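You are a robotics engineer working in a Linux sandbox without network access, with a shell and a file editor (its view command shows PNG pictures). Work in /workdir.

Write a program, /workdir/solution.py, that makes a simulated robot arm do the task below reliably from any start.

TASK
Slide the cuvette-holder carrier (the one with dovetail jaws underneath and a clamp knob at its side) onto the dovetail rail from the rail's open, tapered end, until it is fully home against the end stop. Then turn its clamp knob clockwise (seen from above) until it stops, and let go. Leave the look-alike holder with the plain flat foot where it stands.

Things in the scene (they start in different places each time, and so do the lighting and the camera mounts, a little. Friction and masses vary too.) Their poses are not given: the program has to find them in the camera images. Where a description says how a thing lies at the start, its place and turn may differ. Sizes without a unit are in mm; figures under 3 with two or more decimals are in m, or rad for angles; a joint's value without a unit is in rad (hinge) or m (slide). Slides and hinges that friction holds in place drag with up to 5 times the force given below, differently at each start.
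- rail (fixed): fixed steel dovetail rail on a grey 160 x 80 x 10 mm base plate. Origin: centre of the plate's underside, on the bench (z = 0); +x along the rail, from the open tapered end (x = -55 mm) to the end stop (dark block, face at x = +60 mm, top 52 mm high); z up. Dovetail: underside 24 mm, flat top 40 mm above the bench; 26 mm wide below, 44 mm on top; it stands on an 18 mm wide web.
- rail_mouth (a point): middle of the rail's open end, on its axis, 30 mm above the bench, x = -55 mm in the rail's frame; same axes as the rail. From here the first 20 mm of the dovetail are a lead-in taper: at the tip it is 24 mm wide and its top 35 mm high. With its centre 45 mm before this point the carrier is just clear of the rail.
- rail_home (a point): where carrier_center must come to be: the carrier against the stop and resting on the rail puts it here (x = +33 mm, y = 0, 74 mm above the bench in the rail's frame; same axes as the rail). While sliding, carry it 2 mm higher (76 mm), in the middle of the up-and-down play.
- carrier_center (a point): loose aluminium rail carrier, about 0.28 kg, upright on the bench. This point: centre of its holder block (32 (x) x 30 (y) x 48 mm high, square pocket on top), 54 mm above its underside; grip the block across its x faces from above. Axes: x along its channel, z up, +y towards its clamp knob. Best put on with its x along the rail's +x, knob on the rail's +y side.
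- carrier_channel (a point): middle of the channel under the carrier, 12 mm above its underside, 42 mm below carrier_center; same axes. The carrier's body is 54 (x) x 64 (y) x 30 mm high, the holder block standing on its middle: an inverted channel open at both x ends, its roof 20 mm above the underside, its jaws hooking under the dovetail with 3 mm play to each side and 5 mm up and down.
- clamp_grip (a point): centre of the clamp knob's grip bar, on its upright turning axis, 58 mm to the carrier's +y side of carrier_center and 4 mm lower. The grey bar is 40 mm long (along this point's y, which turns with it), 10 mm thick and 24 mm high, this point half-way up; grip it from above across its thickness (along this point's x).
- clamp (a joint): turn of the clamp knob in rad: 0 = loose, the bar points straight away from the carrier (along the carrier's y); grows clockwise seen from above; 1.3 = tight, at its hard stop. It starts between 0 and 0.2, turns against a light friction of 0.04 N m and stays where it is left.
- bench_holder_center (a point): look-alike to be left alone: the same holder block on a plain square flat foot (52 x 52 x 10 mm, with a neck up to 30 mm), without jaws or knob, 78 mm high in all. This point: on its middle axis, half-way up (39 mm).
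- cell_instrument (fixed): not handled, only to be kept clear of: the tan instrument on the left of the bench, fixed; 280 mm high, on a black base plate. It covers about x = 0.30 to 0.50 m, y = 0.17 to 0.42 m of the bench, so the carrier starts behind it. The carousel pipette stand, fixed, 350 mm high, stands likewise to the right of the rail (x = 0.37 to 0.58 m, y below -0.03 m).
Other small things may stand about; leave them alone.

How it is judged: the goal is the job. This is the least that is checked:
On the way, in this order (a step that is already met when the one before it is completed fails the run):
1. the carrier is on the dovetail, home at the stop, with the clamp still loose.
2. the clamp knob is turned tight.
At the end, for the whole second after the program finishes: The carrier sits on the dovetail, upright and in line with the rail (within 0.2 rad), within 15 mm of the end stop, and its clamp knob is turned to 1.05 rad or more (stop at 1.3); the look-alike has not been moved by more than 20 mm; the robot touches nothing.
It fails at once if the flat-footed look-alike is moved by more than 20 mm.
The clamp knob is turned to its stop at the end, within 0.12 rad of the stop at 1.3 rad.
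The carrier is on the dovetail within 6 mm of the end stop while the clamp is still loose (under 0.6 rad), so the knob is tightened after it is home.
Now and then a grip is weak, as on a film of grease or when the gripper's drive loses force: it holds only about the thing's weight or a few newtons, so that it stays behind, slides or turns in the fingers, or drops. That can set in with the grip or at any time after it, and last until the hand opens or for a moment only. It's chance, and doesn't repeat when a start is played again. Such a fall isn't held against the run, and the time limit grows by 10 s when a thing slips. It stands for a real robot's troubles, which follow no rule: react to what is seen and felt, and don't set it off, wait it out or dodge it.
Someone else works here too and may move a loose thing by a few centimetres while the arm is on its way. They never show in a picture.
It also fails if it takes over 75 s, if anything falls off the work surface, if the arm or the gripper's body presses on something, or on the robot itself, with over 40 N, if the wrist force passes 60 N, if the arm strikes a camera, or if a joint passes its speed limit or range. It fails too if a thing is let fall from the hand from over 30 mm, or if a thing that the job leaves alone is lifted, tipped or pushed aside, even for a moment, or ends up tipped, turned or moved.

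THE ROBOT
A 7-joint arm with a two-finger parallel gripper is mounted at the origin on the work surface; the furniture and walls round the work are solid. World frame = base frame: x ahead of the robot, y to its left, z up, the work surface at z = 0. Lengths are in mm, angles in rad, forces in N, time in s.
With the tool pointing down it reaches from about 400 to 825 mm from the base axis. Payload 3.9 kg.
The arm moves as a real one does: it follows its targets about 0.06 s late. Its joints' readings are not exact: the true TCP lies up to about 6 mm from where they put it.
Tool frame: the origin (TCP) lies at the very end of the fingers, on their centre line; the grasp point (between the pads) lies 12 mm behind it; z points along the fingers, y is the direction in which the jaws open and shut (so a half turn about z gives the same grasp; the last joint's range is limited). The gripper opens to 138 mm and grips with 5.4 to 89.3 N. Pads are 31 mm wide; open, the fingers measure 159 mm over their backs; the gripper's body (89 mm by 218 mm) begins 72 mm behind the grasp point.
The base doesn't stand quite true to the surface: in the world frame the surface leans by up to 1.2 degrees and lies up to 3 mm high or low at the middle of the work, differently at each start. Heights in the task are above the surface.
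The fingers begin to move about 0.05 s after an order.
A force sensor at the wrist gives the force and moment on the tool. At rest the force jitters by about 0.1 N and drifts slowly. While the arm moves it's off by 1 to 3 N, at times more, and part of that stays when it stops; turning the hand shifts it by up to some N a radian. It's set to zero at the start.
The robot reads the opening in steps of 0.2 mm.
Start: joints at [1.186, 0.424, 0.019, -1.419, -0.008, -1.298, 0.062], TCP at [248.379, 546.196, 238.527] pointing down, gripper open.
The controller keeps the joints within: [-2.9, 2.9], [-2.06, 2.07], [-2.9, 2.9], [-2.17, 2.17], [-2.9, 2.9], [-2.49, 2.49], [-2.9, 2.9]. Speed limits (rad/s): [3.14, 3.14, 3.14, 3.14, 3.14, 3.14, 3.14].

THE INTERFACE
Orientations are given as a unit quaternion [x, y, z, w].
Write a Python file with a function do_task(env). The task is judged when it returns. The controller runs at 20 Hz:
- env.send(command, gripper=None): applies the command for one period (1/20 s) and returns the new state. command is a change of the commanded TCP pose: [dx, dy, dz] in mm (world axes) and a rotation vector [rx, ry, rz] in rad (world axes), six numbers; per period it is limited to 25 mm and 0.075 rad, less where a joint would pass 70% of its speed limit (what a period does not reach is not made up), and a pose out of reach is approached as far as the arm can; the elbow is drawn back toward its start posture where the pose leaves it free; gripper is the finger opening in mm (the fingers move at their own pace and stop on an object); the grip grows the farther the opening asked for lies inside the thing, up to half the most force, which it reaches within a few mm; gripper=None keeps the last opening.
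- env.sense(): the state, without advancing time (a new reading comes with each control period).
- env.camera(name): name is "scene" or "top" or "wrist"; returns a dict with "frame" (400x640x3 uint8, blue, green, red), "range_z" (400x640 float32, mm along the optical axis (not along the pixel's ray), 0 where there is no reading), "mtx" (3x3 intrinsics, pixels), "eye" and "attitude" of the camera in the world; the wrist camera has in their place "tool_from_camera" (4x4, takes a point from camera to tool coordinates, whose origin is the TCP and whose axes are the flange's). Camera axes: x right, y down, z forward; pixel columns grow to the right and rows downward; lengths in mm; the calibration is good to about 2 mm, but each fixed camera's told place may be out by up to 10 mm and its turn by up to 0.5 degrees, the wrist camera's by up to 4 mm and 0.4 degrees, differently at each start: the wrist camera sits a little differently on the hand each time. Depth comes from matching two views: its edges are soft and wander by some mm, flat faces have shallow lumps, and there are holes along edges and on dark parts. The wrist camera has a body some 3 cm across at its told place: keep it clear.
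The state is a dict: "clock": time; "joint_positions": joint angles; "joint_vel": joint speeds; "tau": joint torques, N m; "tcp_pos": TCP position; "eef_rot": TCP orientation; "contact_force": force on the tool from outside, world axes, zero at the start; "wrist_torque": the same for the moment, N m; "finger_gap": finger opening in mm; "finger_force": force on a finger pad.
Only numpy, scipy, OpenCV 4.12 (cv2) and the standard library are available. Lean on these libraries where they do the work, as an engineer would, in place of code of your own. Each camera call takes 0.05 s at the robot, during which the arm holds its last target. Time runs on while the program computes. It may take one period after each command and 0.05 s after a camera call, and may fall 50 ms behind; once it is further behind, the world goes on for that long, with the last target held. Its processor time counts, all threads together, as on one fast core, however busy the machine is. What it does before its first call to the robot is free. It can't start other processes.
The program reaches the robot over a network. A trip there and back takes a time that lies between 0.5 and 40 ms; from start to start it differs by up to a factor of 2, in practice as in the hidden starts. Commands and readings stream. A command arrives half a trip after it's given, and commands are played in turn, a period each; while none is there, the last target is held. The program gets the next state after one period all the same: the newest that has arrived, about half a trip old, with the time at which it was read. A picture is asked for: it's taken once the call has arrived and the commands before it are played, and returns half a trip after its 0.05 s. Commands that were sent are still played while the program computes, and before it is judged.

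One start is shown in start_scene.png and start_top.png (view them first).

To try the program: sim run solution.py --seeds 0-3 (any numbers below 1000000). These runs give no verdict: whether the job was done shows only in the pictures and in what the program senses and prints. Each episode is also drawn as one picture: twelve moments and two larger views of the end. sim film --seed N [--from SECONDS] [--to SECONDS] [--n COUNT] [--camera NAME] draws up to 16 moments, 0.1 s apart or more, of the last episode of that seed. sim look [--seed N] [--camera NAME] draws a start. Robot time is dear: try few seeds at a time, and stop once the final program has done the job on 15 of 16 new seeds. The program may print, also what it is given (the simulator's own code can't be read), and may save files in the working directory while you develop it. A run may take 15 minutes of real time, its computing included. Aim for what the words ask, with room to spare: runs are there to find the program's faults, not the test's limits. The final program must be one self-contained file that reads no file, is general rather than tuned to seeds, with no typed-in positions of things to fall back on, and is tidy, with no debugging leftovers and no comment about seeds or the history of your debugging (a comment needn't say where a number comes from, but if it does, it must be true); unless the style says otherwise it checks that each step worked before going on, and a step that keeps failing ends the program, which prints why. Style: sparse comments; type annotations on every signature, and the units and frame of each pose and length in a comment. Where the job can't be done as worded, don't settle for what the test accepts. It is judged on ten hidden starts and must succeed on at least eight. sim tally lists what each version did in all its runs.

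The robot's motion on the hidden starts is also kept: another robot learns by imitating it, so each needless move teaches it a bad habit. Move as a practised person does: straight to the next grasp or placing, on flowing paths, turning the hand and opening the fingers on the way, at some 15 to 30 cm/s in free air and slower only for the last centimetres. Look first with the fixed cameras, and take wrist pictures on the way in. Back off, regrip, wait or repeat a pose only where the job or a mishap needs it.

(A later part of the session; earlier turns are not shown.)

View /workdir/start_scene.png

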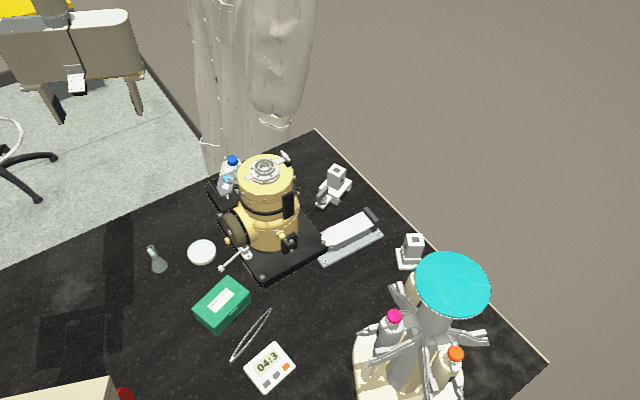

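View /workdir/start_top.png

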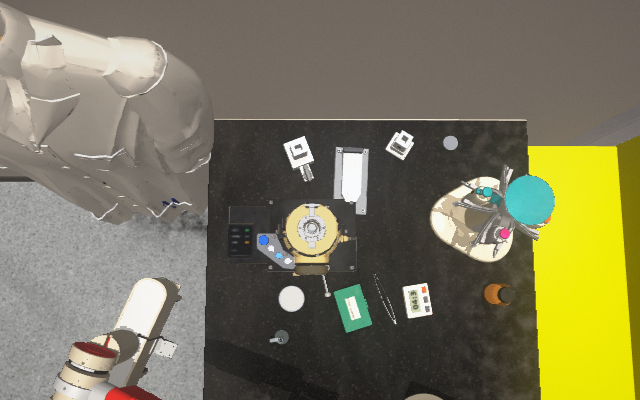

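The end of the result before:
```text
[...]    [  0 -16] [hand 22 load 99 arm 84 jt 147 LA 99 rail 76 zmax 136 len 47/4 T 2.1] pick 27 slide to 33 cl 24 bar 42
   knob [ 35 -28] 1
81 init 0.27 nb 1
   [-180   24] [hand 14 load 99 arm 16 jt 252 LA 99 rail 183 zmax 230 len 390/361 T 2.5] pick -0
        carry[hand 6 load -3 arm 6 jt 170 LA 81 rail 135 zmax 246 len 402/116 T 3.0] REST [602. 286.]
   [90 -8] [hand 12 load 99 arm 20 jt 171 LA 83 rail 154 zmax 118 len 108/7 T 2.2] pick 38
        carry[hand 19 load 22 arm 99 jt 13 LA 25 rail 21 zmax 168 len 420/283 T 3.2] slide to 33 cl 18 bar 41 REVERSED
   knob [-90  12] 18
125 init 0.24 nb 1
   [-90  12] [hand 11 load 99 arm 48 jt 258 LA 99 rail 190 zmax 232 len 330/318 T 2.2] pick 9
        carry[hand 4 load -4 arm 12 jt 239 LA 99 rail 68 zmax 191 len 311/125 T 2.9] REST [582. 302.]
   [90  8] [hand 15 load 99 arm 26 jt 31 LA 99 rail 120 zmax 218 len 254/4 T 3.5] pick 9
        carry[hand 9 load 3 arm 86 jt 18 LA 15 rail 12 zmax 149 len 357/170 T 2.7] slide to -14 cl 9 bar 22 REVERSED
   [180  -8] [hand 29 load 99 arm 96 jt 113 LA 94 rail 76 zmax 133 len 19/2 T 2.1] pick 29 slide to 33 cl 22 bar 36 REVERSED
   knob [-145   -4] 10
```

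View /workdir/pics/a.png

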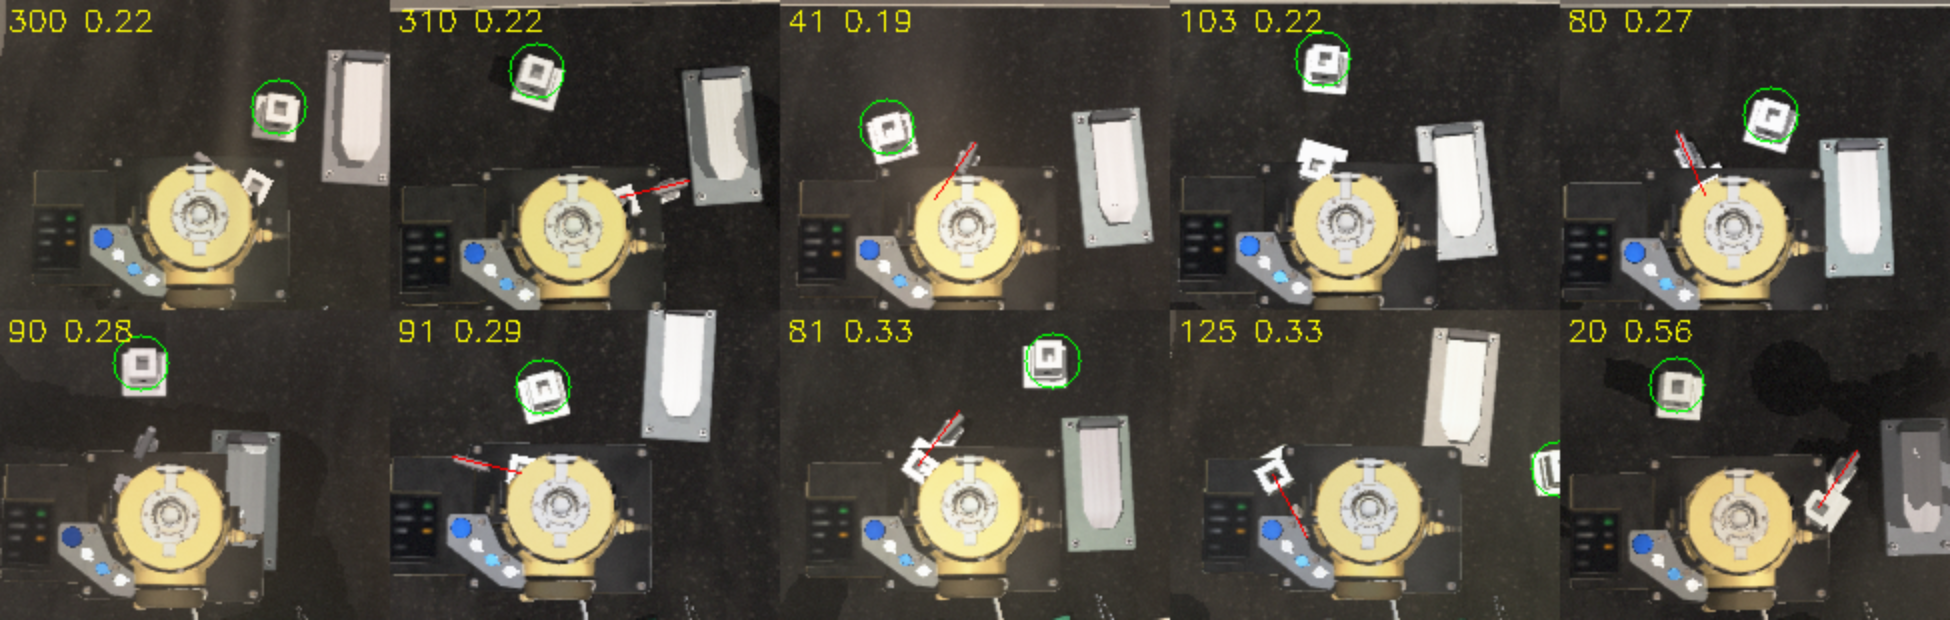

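```bash
cd /workdir; wc -l dev/p*.py; cat dev/p1_vision.py; cat dev/t18.py
```

```bash
cd /workdir; cat dev/p2_plan.py
```

```bash
cd /workdir; cat dev/p3_task.py
```

```text
   376 dev/p1_old.py
   387 dev/p1_vision.py
   411 dev/p2_old.py
   419 dev/p2_plan.py
   562 dev/p3_old.py
   562 dev/p3_task.py
  2717 total
"""Slide the cuvette carrier onto the dovetail rail and tighten its clamp knob.

Lengths are in mm, angles in rad, forces in N, moments in N m, times in s. A pose is a 4x4 matrix,
in the world (robot base) frame unless its name or comment says otherwise. Object frames:
  rail     origin under the middle of its plate, x towards the end stop, z up
  carrier  origin in the middle of its underside, x along the channel, y towards the knob, z up
  knob     origin on its axis, level with the carrier's underside, y along the grip bar, z up
"""
from __future__ import annotations

from collections.abc import Callable, Iterable, Sequence
from dataclasses import dataclass, replace
from functools import cached_property
from itertools import pairwise, product
from typing import Any, NoReturn

import cv2
import numpy as np
from scipy import ndimage
from scipy.interpolate import BSpline, make_interp_spline
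from scipy.optimize import minimize
from scipy.spatial.transform import Rotation

Array = np.ndarray
cv2.setNumThreads(1)

# Heights and offsets in the carrier's frame, mm.
BLOCK_TOP = 78.0
BAR_TOP = 62.0
KNOB_Y = 58.0
# Places of the carrier's origin in the rail's frame, mm.
ENTRY_X = -88.0
SAFE_X = -15.0  # from here on it can be let go
HOME_X = 33.0
SEATED_Z = 20.0
SLIDING_Z = 22.0
CLAMP_STOP = 1.3  # rad


class Failure(Exception):
    """A step did not work."""


# ---------------------------------------------------------------- geometry

def pose(xyz: Sequence[float] = (0, 0, 0), yaw: float = 0.0) -> Array:
    """Upright pose at xyz (mm), turned by yaw about z."""
    result = np.eye(4)
    result[:2, :2] = [[np.cos(yaw), -np.sin(yaw)], [np.sin(yaw), np.cos(yaw)]]
    result[:3, 3] = xyz
    return result


def rigid(rotation: Rotation, xyz: Sequence[float]) -> Array:
    result = pose(xyz)
    result[:3, :3] = rotation.as_matrix()
    return result


def transform(frame: Array, points: Array) -> Array:
    return points @ frame[:3, :3].T + frame[:3, 3]


def relative(frame: Array, other: Array) -> Array:
    """The pose `other` as seen from `frame`."""
    return np.linalg.solve(frame, other)


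def yaw_of(frame: Array) -> float:
    return float(np.arctan2(frame[1, 0], frame[0, 0]))


def lattice(*axes: Iterable[float]) -> Array:
    return np.array(list(product(*axes)), float)


def within(points: Array, frame: Array, radius: float) -> Array:
    """Which points lie within radius (mm) of a frame's origin, seen from above."""
    return np.linalg.norm(points[:, :2] - frame[:2, 3], axis=1) < radius


def unique_cells(points: Array, size: float) -> Array:
    """One of the points for each square of `size` mm."""
    cells = np.floor(points[:, :2] / size).astype(int) @ [1, 100003]
    return points[np.unique(cells, return_index=True)[1]]


@dataclass(frozen=True)
class Bench:
    """The work surface as the plane z = a x + b y + c (world, mm)."""
    plane: Array

    @classmethod
    def fit(cls, points: Array, guess: Bench | None = None) -> Bench:
        bench = guess or cls(np.zeros(3))
        for band in (30, 12, 6, 3, 2) if guess is None else (8, 4, 2, 1.5):
            near = points[abs(bench.height(points)) < band]
            if len(near) > 200:
                bench = cls(np.linalg.lstsq(np.c_[near[:, :2], np.ones(len(near))], near[:, 2], rcond=None)[0])
        return bench

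    def height(self, points: Array) -> Array:
        return points[..., 2] - points[..., 0] * self.plane[0] - points[..., 1] * self.plane[1] - self.plane[2]

    def frame(self) -> Array:
        """Pose with its x-y plane in the surface."""
        return rigid(Rotation.from_rotvec([self.plane[1], -self.plane[0], 0]), (0, 0, self.plane[2]))


# ---------------------------------------------------------------- vision

@dataclass(frozen=True)
class View:
    gray: Array
    depth: Array  # mm along the optical axis, 0 where unknown
    mtx: Array
    camera: Array  # pose

    @classmethod
    def of(cls, shot: dict[str, Any], camera: Array) -> View:
        gray = cv2.cvtColor(shot["frame"], cv2.COLOR_BGR2GRAY).astype(np.float32)
        return cls(gray, shot["range_z"], shot["mtx"], camera)

    @cached_property
    def filled(self) -> Array:
        """The depth with its small holes bridged."""
        known = cv2.GaussianBlur((self.depth > 0).astype(np.float32), (9, 9), 2)
        return np.where(self.depth > 0, self.depth, cv2.GaussianBlur(self.depth, (9, 9), 2) / (known + 1e-9))

    def points(self, stride: int) -> Array:
        """World points (mm) of every stride-th pixel that has a depth."""
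        v, u = np.nonzero(self.depth[::stride, ::stride])
        return self.lift(stride * np.c_[u, v], self.depth[stride * v, stride * u])

    def lift(self, pixels: Array, depth: Array) -> Array:
        rays = np.c_[pixels, np.ones(len(pixels))] @ np.linalg.inv(self.mtx).T
        return transform(self.camera, rays * depth[:, None])

    def project(self, points: Array) -> tuple[Array, Array]:
        """Pixels and depths (mm) of world points."""
        matrix = (self.mtx @ np.linalg.inv(self.camera)[:3]).astype(points.dtype)
        image = points @ matrix[:, :3].T + matrix[:, 3]
        return image[..., :2] / image[..., 2:], image[..., 2]

    def probe(self, points: Array) -> tuple[Array, Array]:
        """How far (mm) the seen surface lies behind each world point (NaN if unknown), and its grey level."""
        pixels, depth = self.project(points)
        rows, columns = self.depth.shape
        u, v = np.rint(pixels[..., 0]).astype(int), np.rint(pixels[..., 1]).astype(int)
        inside = (u >= 0) & (u < columns) & (v >= 0) & (v < rows)
        index = np.where(inside, v * columns + u, 0)
        seen = self.depth.ravel()[index]
        return np.where(inside & (seen > 0), seen - depth, np.nan), self.gray.ravel()[index]

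    def bright(self, gray: Array) -> Array:
        """Whether grey levels stand out from the dark bench."""
        return gray > 1.6 * np.percentile(self.gray[::8, ::8], 15)

    def blur(self, point: Array) -> float:
        """How much the depth is smeared at a world point: 0 close up, 1 at the top camera's range."""
        footprint = np.linalg.norm(self.camera[:3, 3] - point) / self.mtx[0, 0]
        return float(np.clip((footprint - 0.7) / 1.5, 0, 1))


@dataclass(frozen=True)
class Model:
    """Samples of a part in its own frame, mm."""
    anchor: Array  # a point on top from which searches start
    solid: Array  # on its bright upper faces: rows of point, how much lower it reads in blurred depth
    empty: Array  # in the air beside them
    surface: Array  # rows of point, outward normal
    edges: Array  # rows of point, outward direction within the face


def outline(corners: Sequence[Sequence[float]], spacing: float = 3.0) -> Array:
    """Edge samples along a chain of corners; the face lies to the left, seen from above."""
    rows = []
    for a, b in pairwise(np.array(corners, float)):
        length = np.linalg.norm(b - a)
        outward = np.cross((b - a) / length, (0, 0, 1))
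        rows += [np.r_[a + (b - a) * s / length, outward] for s in np.arange(2.5, length - 2, spacing)]
    return np.array(rows)


def rectangle(half_x: float, half_y: float, z: float) -> list[tuple[float, float, float]]:
    return [(sx * half_x, sy * half_y, z) for sx, sy in ((-1, -1), (1, -1), (1, 1), (-1, 1), (-1, -1))]


def facing(points: Array, normal: Sequence[float]) -> Array:
    return np.c_[points, np.tile(normal, (len(points), 1))]


def sagging(points: Array, sag: float) -> Array:
    return np.c_[points, np.full(len(points), sag)]


def outside(points: Array, half_x: float, half_y: float) -> Array:
    return points[(abs(points[:, 0]) > half_x) | (abs(points[:, 1]) > half_y)]


def carrier_model() -> Model:
    rim = outside(lattice(np.linspace(-12, 12, 7), np.linspace(-11, 11, 7), [BLOCK_TOP]), 10, 10)
    deck = outside(lattice(np.linspace(-23, 23, 7), np.linspace(-28, 28, 9), [30]), 20, 19)
    bar = lattice([-1.5, 1.5], KNOB_Y + np.linspace(-14, 14, 12), [BAR_TOP - 1])
    empty = np.r_[outside(lattice(np.linspace(-23, 23, 5), np.linspace(-22, 22, 5), [66]), 20, 20),
                  outside(lattice(np.linspace(-34, 34, 5), np.linspace(-39, 20, 5), [20]), 30, 35)]
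    across, heights = np.linspace(-10, 10, 5), np.linspace(36, 72, 7)
    sides = [facing(lattice(across, [s * 15], heights), (0, s, 0)) for s in (-1, 1)]
    sides += [facing(lattice([s * 16], across, heights), (s, 0, 0)) for s in (-1, 1)]
    edges = np.r_[outline(rectangle(16, 15, BLOCK_TOP), 2), outline(rectangle(6.75, 6.75, BLOCK_TOP)[::-1], 2),
                  outline([(-13, 32, 30), *rectangle(27, 32, 30)[3:], *rectangle(27, 32, 30)[1:3], (13, 32, 30)])]
    return Model(np.array([11, 0, BLOCK_TOP]), np.r_[sagging(rim, 11), sagging(deck, 0), sagging(bar, 15)], empty,
                 np.vstack([facing(np.r_[rim, deck], (0, 0, 1)), *sides]), edges)


def rail_model() -> Model:
    top = lattice(np.linspace(-32, 52, 11), np.linspace(-16, 16, 4), [40])
    nose = np.array([(x, y, 40 + (x + 35) / 4) for x in (-50, -43) for y in (-7, 0, 7)])
    plate = np.r_[lattice(np.linspace(-60, 60, 7), (-34, 34), [10]), lattice((-76, -68), np.linspace(-20, 20, 6), [10])]
    empty = np.r_[lattice(np.linspace(-50, 60, 9), (-30, 30), [35]), lattice((-65, 84), (-12, 0, 12), [33]),
                  lattice((-56, -50), (-22, 22), [30]), lattice([-62], (-8, 0, 8), [30])]
    edges = np.r_[outline([(60, -22, 40), (60, 22, 40), (-35, 22, 40), (-55, 12, 35), (-55, -12, 35), (-35, -22, 40),
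                           (60, -22, 40)], 2), outline([(-80, 36, 9), (-80, -36, 9)], 4)]
    stop = lattice([66], np.linspace(-15, 15, 7), [52])
    return Model(np.array([0, 0, 40.0]), np.r_[sagging(top, 1), sagging(nose, 4), sagging(plate, 0), sagging(stop, 6)],
                 empty, facing(np.r_[top, plate], (0, 0, 1)), edges)


def knob_model() -> Model:
    top = lattice((-1.5, 1.5), np.linspace(-16, 16, 12), [BAR_TOP])
    empty = np.r_[lattice((-10, 10), np.linspace(-16, 16, 7), [BAR_TOP - 8]), lattice([0], (-25, 25), [BAR_TOP - 8])]
    sides = [facing(lattice([s * 5], np.linspace(-14, 14, 8), (45, 50, 55)), (s, 0, 0)) for s in (-1, 1)]
    return Model(np.array([0, 0, BAR_TOP]), sagging(top, 11), empty, np.vstack([facing(top, (0, 0, 1)), *sides]),
                 outline(rectangle(4.5, 19.5, BAR_TOP - 1.5), 2))


CARRIER, RAIL, KNOB = carrier_model(), rail_model(), knob_model()
BODY = replace(CARRIER, solid=CARRIER.solid[CARRIER.solid[:, 1] < 35])  # whatever the knob's turn
HOLDER = replace(CARRIER, solid=CARRIER.solid[CARRIER.solid[:, 2] == BLOCK_TOP],
                 edges=CARRIER.edges[CARRIER.edges[:, 2] == BLOCK_TOP])
# The carrier where little but its knob shows.
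TAIL = Model(KNOB.anchor + (0, KNOB_Y, 0), CARRIER.solid[::-1], np.r_[CARRIER.empty, KNOB.empty + (0, KNOB_Y, 0)],
             KNOB.surface + (0, KNOB_Y, 0, 0, 0, 0), KNOB.edges + (0, KNOB_Y, 0, 0, 0, 0))


def agreement(view: View, model: Model, poses: Array) -> Array:
    """Score, at most 1, of each of the poses (n x 4 x 4). Hidden samples count neither way."""
    samples = np.r_[model.solid[:, :3], model.empty]
    samples = np.c_[samples, np.ones(len(samples))].astype(np.float32)
    behind, gray = view.probe(samples @ poses[:, :3].astype(np.float32).transpose(0, 2, 1))
    count = len(model.solid)
    blur = view.blur(poses[0, :3, 3])
    error = behind[:, :count] - blur * model.solid[:, 3]
    tolerance = 4 + blur * (3 + 0.5 * model.solid[:, 3])
    found = (abs(error) < tolerance) & view.bright(gray[:, :count])
    missing = error > tolerance
    return (found.sum(1) - missing.sum(1) + 0.5 * (behind[:, count:] > 0).sum(1)) / (count + 0.5 * len(model.empty))


def best_of(view: View, model: Model, poses: Array, tilt_sigma: float = 0.002) -> tuple[Array, float]:
    """The pose that agrees best with the view, refined, and its score."""
    scores = agreement(view, model, poses)
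    tied = poses[scores > scores.max() - 0.015]
    middle = np.argmin(abs((tied - np.median(tied, axis=0)) * (60, 60, 60, 1)).sum((1, 2)))
    found = refine(view, model, tied[middle], tilt_sigma)
    return found, float(agreement(view, model, found[None])[0])


def nudges(xs: Iterable[float], ys: Iterable[float], turns: Iterable[float]) -> Array:
    return np.array([pose((x, y, 0), turn) for x, y, turn in product(xs, ys, turns)])


def search(view: View, model: Model, ground: Array, points: Array, spacing: float = 4.0) -> tuple[Array, float]:
    """Pose and score of a part that stands on the x-y plane of `ground`, among some of the view's points."""
    blur = view.blur(points.mean(0)) if len(points) else 0.0
    local = transform(np.linalg.inv(ground), points)
    level = abs(local[:, 2] - model.anchor[2] + blur * model.solid[0, 3]) < 7
    seeds = unique_cells(local[level][view.bright(view.probe(points[level])[1])], spacing)
    if len(seeds) == 0:
        return ground, -1.0
    seeds[:, 2] = model.anchor[2]
    turns = [pose(yaw=turn) @ pose(-model.anchor) for turn in np.linspace(0, 2 * np.pi, 36, endpoint=False)]
    poses = np.tile(turns, (len(seeds), 1, 1, 1))
    poses[:, :, :3, 3] += seeds[:, None]
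    poses = ground @ poses.reshape(-1, 4, 4)
    rough = poses[np.argsort(-agreement(view, model, poses))[:8]]
    poses = rough[:, None] @ nudges((-2, 0, 2), (-2, 0, 2), np.linspace(-0.1, 0.1, 5))
    found = best_of(view, model, poses.reshape(-1, 4, 4))
    # A holder block looks much the same after each quarter turn.
    turned = best_of(view, model, found[0] @ nudges([0], [0], np.arange(4) * np.pi / 2))
    return turned if turned[1] > found[1] + 0.05 else found


def search_carrier(view: View, ground: Array, points: Array) -> tuple[Array, float]:
    """Like search, for the carrier: by its block or, if that is hidden, by its knob."""
    found = search(view, CARRIER, ground, points)
    if found[1] > 0.3:
        return found
    return max(found, search(view, TAIL, ground, points), key=lambda fit: fit[1])


def edge_offsets(view: View, edges: Array, reach: int, by_depth: bool) -> tuple[Array, Array, Array]:
    """Find steps in depth or in grey level within `reach` pixels of a model's edge samples (world).

    Returns the samples that matched, and for each the normal of the plane through the eye and the
    found edge and its distance (mm) from that plane.
    """
    point, outward = edges[:, :3], edges[:, 3:]
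    behind, _ = view.probe(point - 2.5 * outward)
    pixels, depth = view.project(point)
    along = view.project(point + np.cross(outward, (0, 0, 1)))[0] - pixels
    along /= np.linalg.norm(along, axis=1, keepdims=True)
    across = along[:, ::-1] * (1, -1)
    across *= np.sign(np.sum(across * (view.project(point + outward)[0] - pixels), 1))[:, None]
    steps = np.arange(-reach - 1.0, reach + 1.5, 0.5)
    where = (pixels[:, None] + across[:, None] * steps[:, None]).astype(np.float32)
    profile = cv2.remap(view.filled if by_depth else view.gray, where[..., 0], where[..., 1], cv2.INTER_LINEAR,
                        borderMode=cv2.BORDER_REPLICATE)
    slope = profile[:, 2:] - profile[:, :-2]
    slope = 3 * slope.clip(0) if by_depth else abs(slope)
    steps = steps[1:-1]
    peak = (slope * np.exp(-0.5 * (steps / reach) ** 2)).argmax(1)
    weight = slope ** 2 * (abs(steps - steps[peak, None]) <= 1) + 1e-9
    found = pixels + across * ((weight @ steps) / weight.sum(1))[:, None]
    rays = [view.lift(found + side * along, depth) - view.camera[:3, 3] for side in (-1, 1)]
    normal = np.cross(*rays)
    normal /= np.linalg.norm(normal, axis=1, keepdims=True)
    visible = behind > -6 if by_depth else abs(behind) < 6 + 16 * view.blur(point[0])
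    good = visible & (slope.max(1) > 6) & (abs(steps[peak]) < reach)
    return point[good], normal[good], np.sum((view.camera[:3, 3] - point) * normal, 1)[good]


def refine(view: View, model: Model, guess: Array, tilt_sigma: float = 0.002) -> Array:
    """Fit a part's pose to the picture's edges and depth; tilt_sigma (rad) holds its tilt to the guess."""
    current = guess
    sharp = view.blur(guess[:3, 3]) < 0.5
    prior = np.diag(1 / np.array([tilt_sigma, tilt_sigma, 0.1, 5, 5, 5 if sharp else 0.01]))
    # Depth steps ignore shadows and draw the fit in; steps in grey level then make it exact.
    rounds = [(12, 4.0), (8, 2.5), (6, 1.5), (3, 1.0), (3, 0.8), (2, 0.6), (2, 0.6)] if sharp else [(2, 3.0)] * 3
    for reach, scale in rounds:
        rotation, centre = current[:3, :3], transform(current, model.anchor / 2)
        point, normal = transform(current, model.surface[:, :3]), model.surface[:, 3:] @ rotation.T
        pixels, depth = view.project(point)
        behind, _ = view.probe(point)
        ray = point - view.camera[:3, 3]
        incidence = np.sum(ray * normal, 1) / depth
        good = (incidence < -0.2) & (abs(behind) < 4 + 3 * scale) & sharp
        faces = point[good], normal[good], (behind * incidence)[good]
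        edges = np.c_[transform(current, model.edges[:, :3]), model.edges[:, 3:] @ rotation.T]
        point, normal, gap = (np.concatenate(pair) for pair in zip(faces, edge_offsets(view, edges, reach, reach > 3)))
        weight = np.where(np.arange(len(gap)) < good.sum(), 1.8, 1) / (1 + (gap / scale) ** 2)
        jacobian = np.c_[np.cross(point - centre, normal), normal] * weight[:, None]
        drift = np.r_[Rotation.from_matrix(guess[:3, :3] @ rotation.T).as_rotvec(), 0, 0, 0]
        step = np.linalg.lstsq(np.r_[jacobian, prior], np.r_[gap * weight, prior @ drift], rcond=None)[0]
        current = rigid(Rotation.from_rotvec(step[:3]), centre + step[3:]) @ pose(-centre) @ current
    return current


def true_mount(shot: dict[str, Any], gap: float) -> Array:
    """The wrist camera's pose in the tool frame, corrected so that the open fingers appear where they are."""
    told = shot["tool_from_camera"]
    x, y, z = View.of(shot, told).points(1).T
    inner, front = [], []
    for side in (-1, 1):
        inner.append(np.median(y[(abs(z + 64) < 8) & (abs(side * y - gap / 2 - 3) < 7) & (abs(x - 3) < 5)]))
        front.append(np.median(x[(abs(z + 40) < 25) & (abs(y - inner[-1] - 4 * side) < 2) & (abs(x - 15.5) < 8)]))
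    return pose(np.nan_to_num([15.5 - np.mean(front), -np.mean(inner), 0])) @ told


def fixed_view(shot: dict[str, Any]) -> View:
    return View.of(shot, rigid(Rotation.from_quat(shot["attitude"]), shot["eye"]))


def registered(top: View, wrist: View) -> tuple[View, Bench]:
    """The top view moved to agree with the wrist view, whose place is known better, and the bench in it."""
    points = top.points(3)
    bench = Bench.fit(points[points[:, 0] < np.percentile(points[abs(points[:, 2]) < 30, 0], 95)])
    near = wrist.points(3)
    near = near[abs(near[:, 2]) < 120]
    heights = Bench.fit(near).height(near)
    near, heights = near[heights > -10], heights[heights > -10]
    rise = np.median(bench.height(near) - heights)
    near[:, 2] += heights - bench.height(near)
    shifts = lattice(np.arange(-24, 25, 2), np.arange(-24, 25, 2), [0])
    behind, _ = top.probe((unique_cells(near, 6) - shifts[:, None]).astype(np.float32))
    shift = shifts[np.nanmean(np.minimum(abs(behind), 15) ** 2, 1).argmin()] + (0, 0, rise)
    return replace(top, camera=pose(shift) @ top.camera), Bench(bench.plane + (0, 0, rise))
from t8 import *
tiles=[]
ids=[300,310,41,103,80,90,91,81,125,20]
for i in ids:
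    f=Fake(i);d=f.d
    tcp=rigid(Rotation.from_quat(d['s']['eef_rot']),d['s']['tcp_pos'])
    top,bench=registered(fixed_view(d['top']),View.of(d['wrist'],tcp@true_mount(d['wrist'],d['s']['finger_gap'])))
    im=d['top']['frame'].copy()
    try:
        j=Job(f);c=j.carrier;sc=agreement(top,CARRIER,c[None])[0]
        for l in j.obstacles.blocks: u=top.project(transform(l,np.array([[0,0,78.]])))[0][0].astype(int);cv2.circle(im,tuple(u),14,(0,255,0),1)
        u=top.project(transform(c,np.array([[0,0,78.],[0,78,62]])))[0].astype(int);cv2.line(im,tuple(u[0]),tuple(u[1]),(0,0,255),1)
    except Failure as e: print(i,e);sc=0
    tiles.append(cv2.putText(im[125:280,225:420].copy(),f'{i} %.2f'%sc,(3,15),0,.5,(0,255,255)))
cv2.imwrite("pics/a.png",cv2.resize(np.vstack([np.hstack(tiles[i:i+5]) for i in range(0,len(ids),5)]),None,fx=2,fy=2))
```

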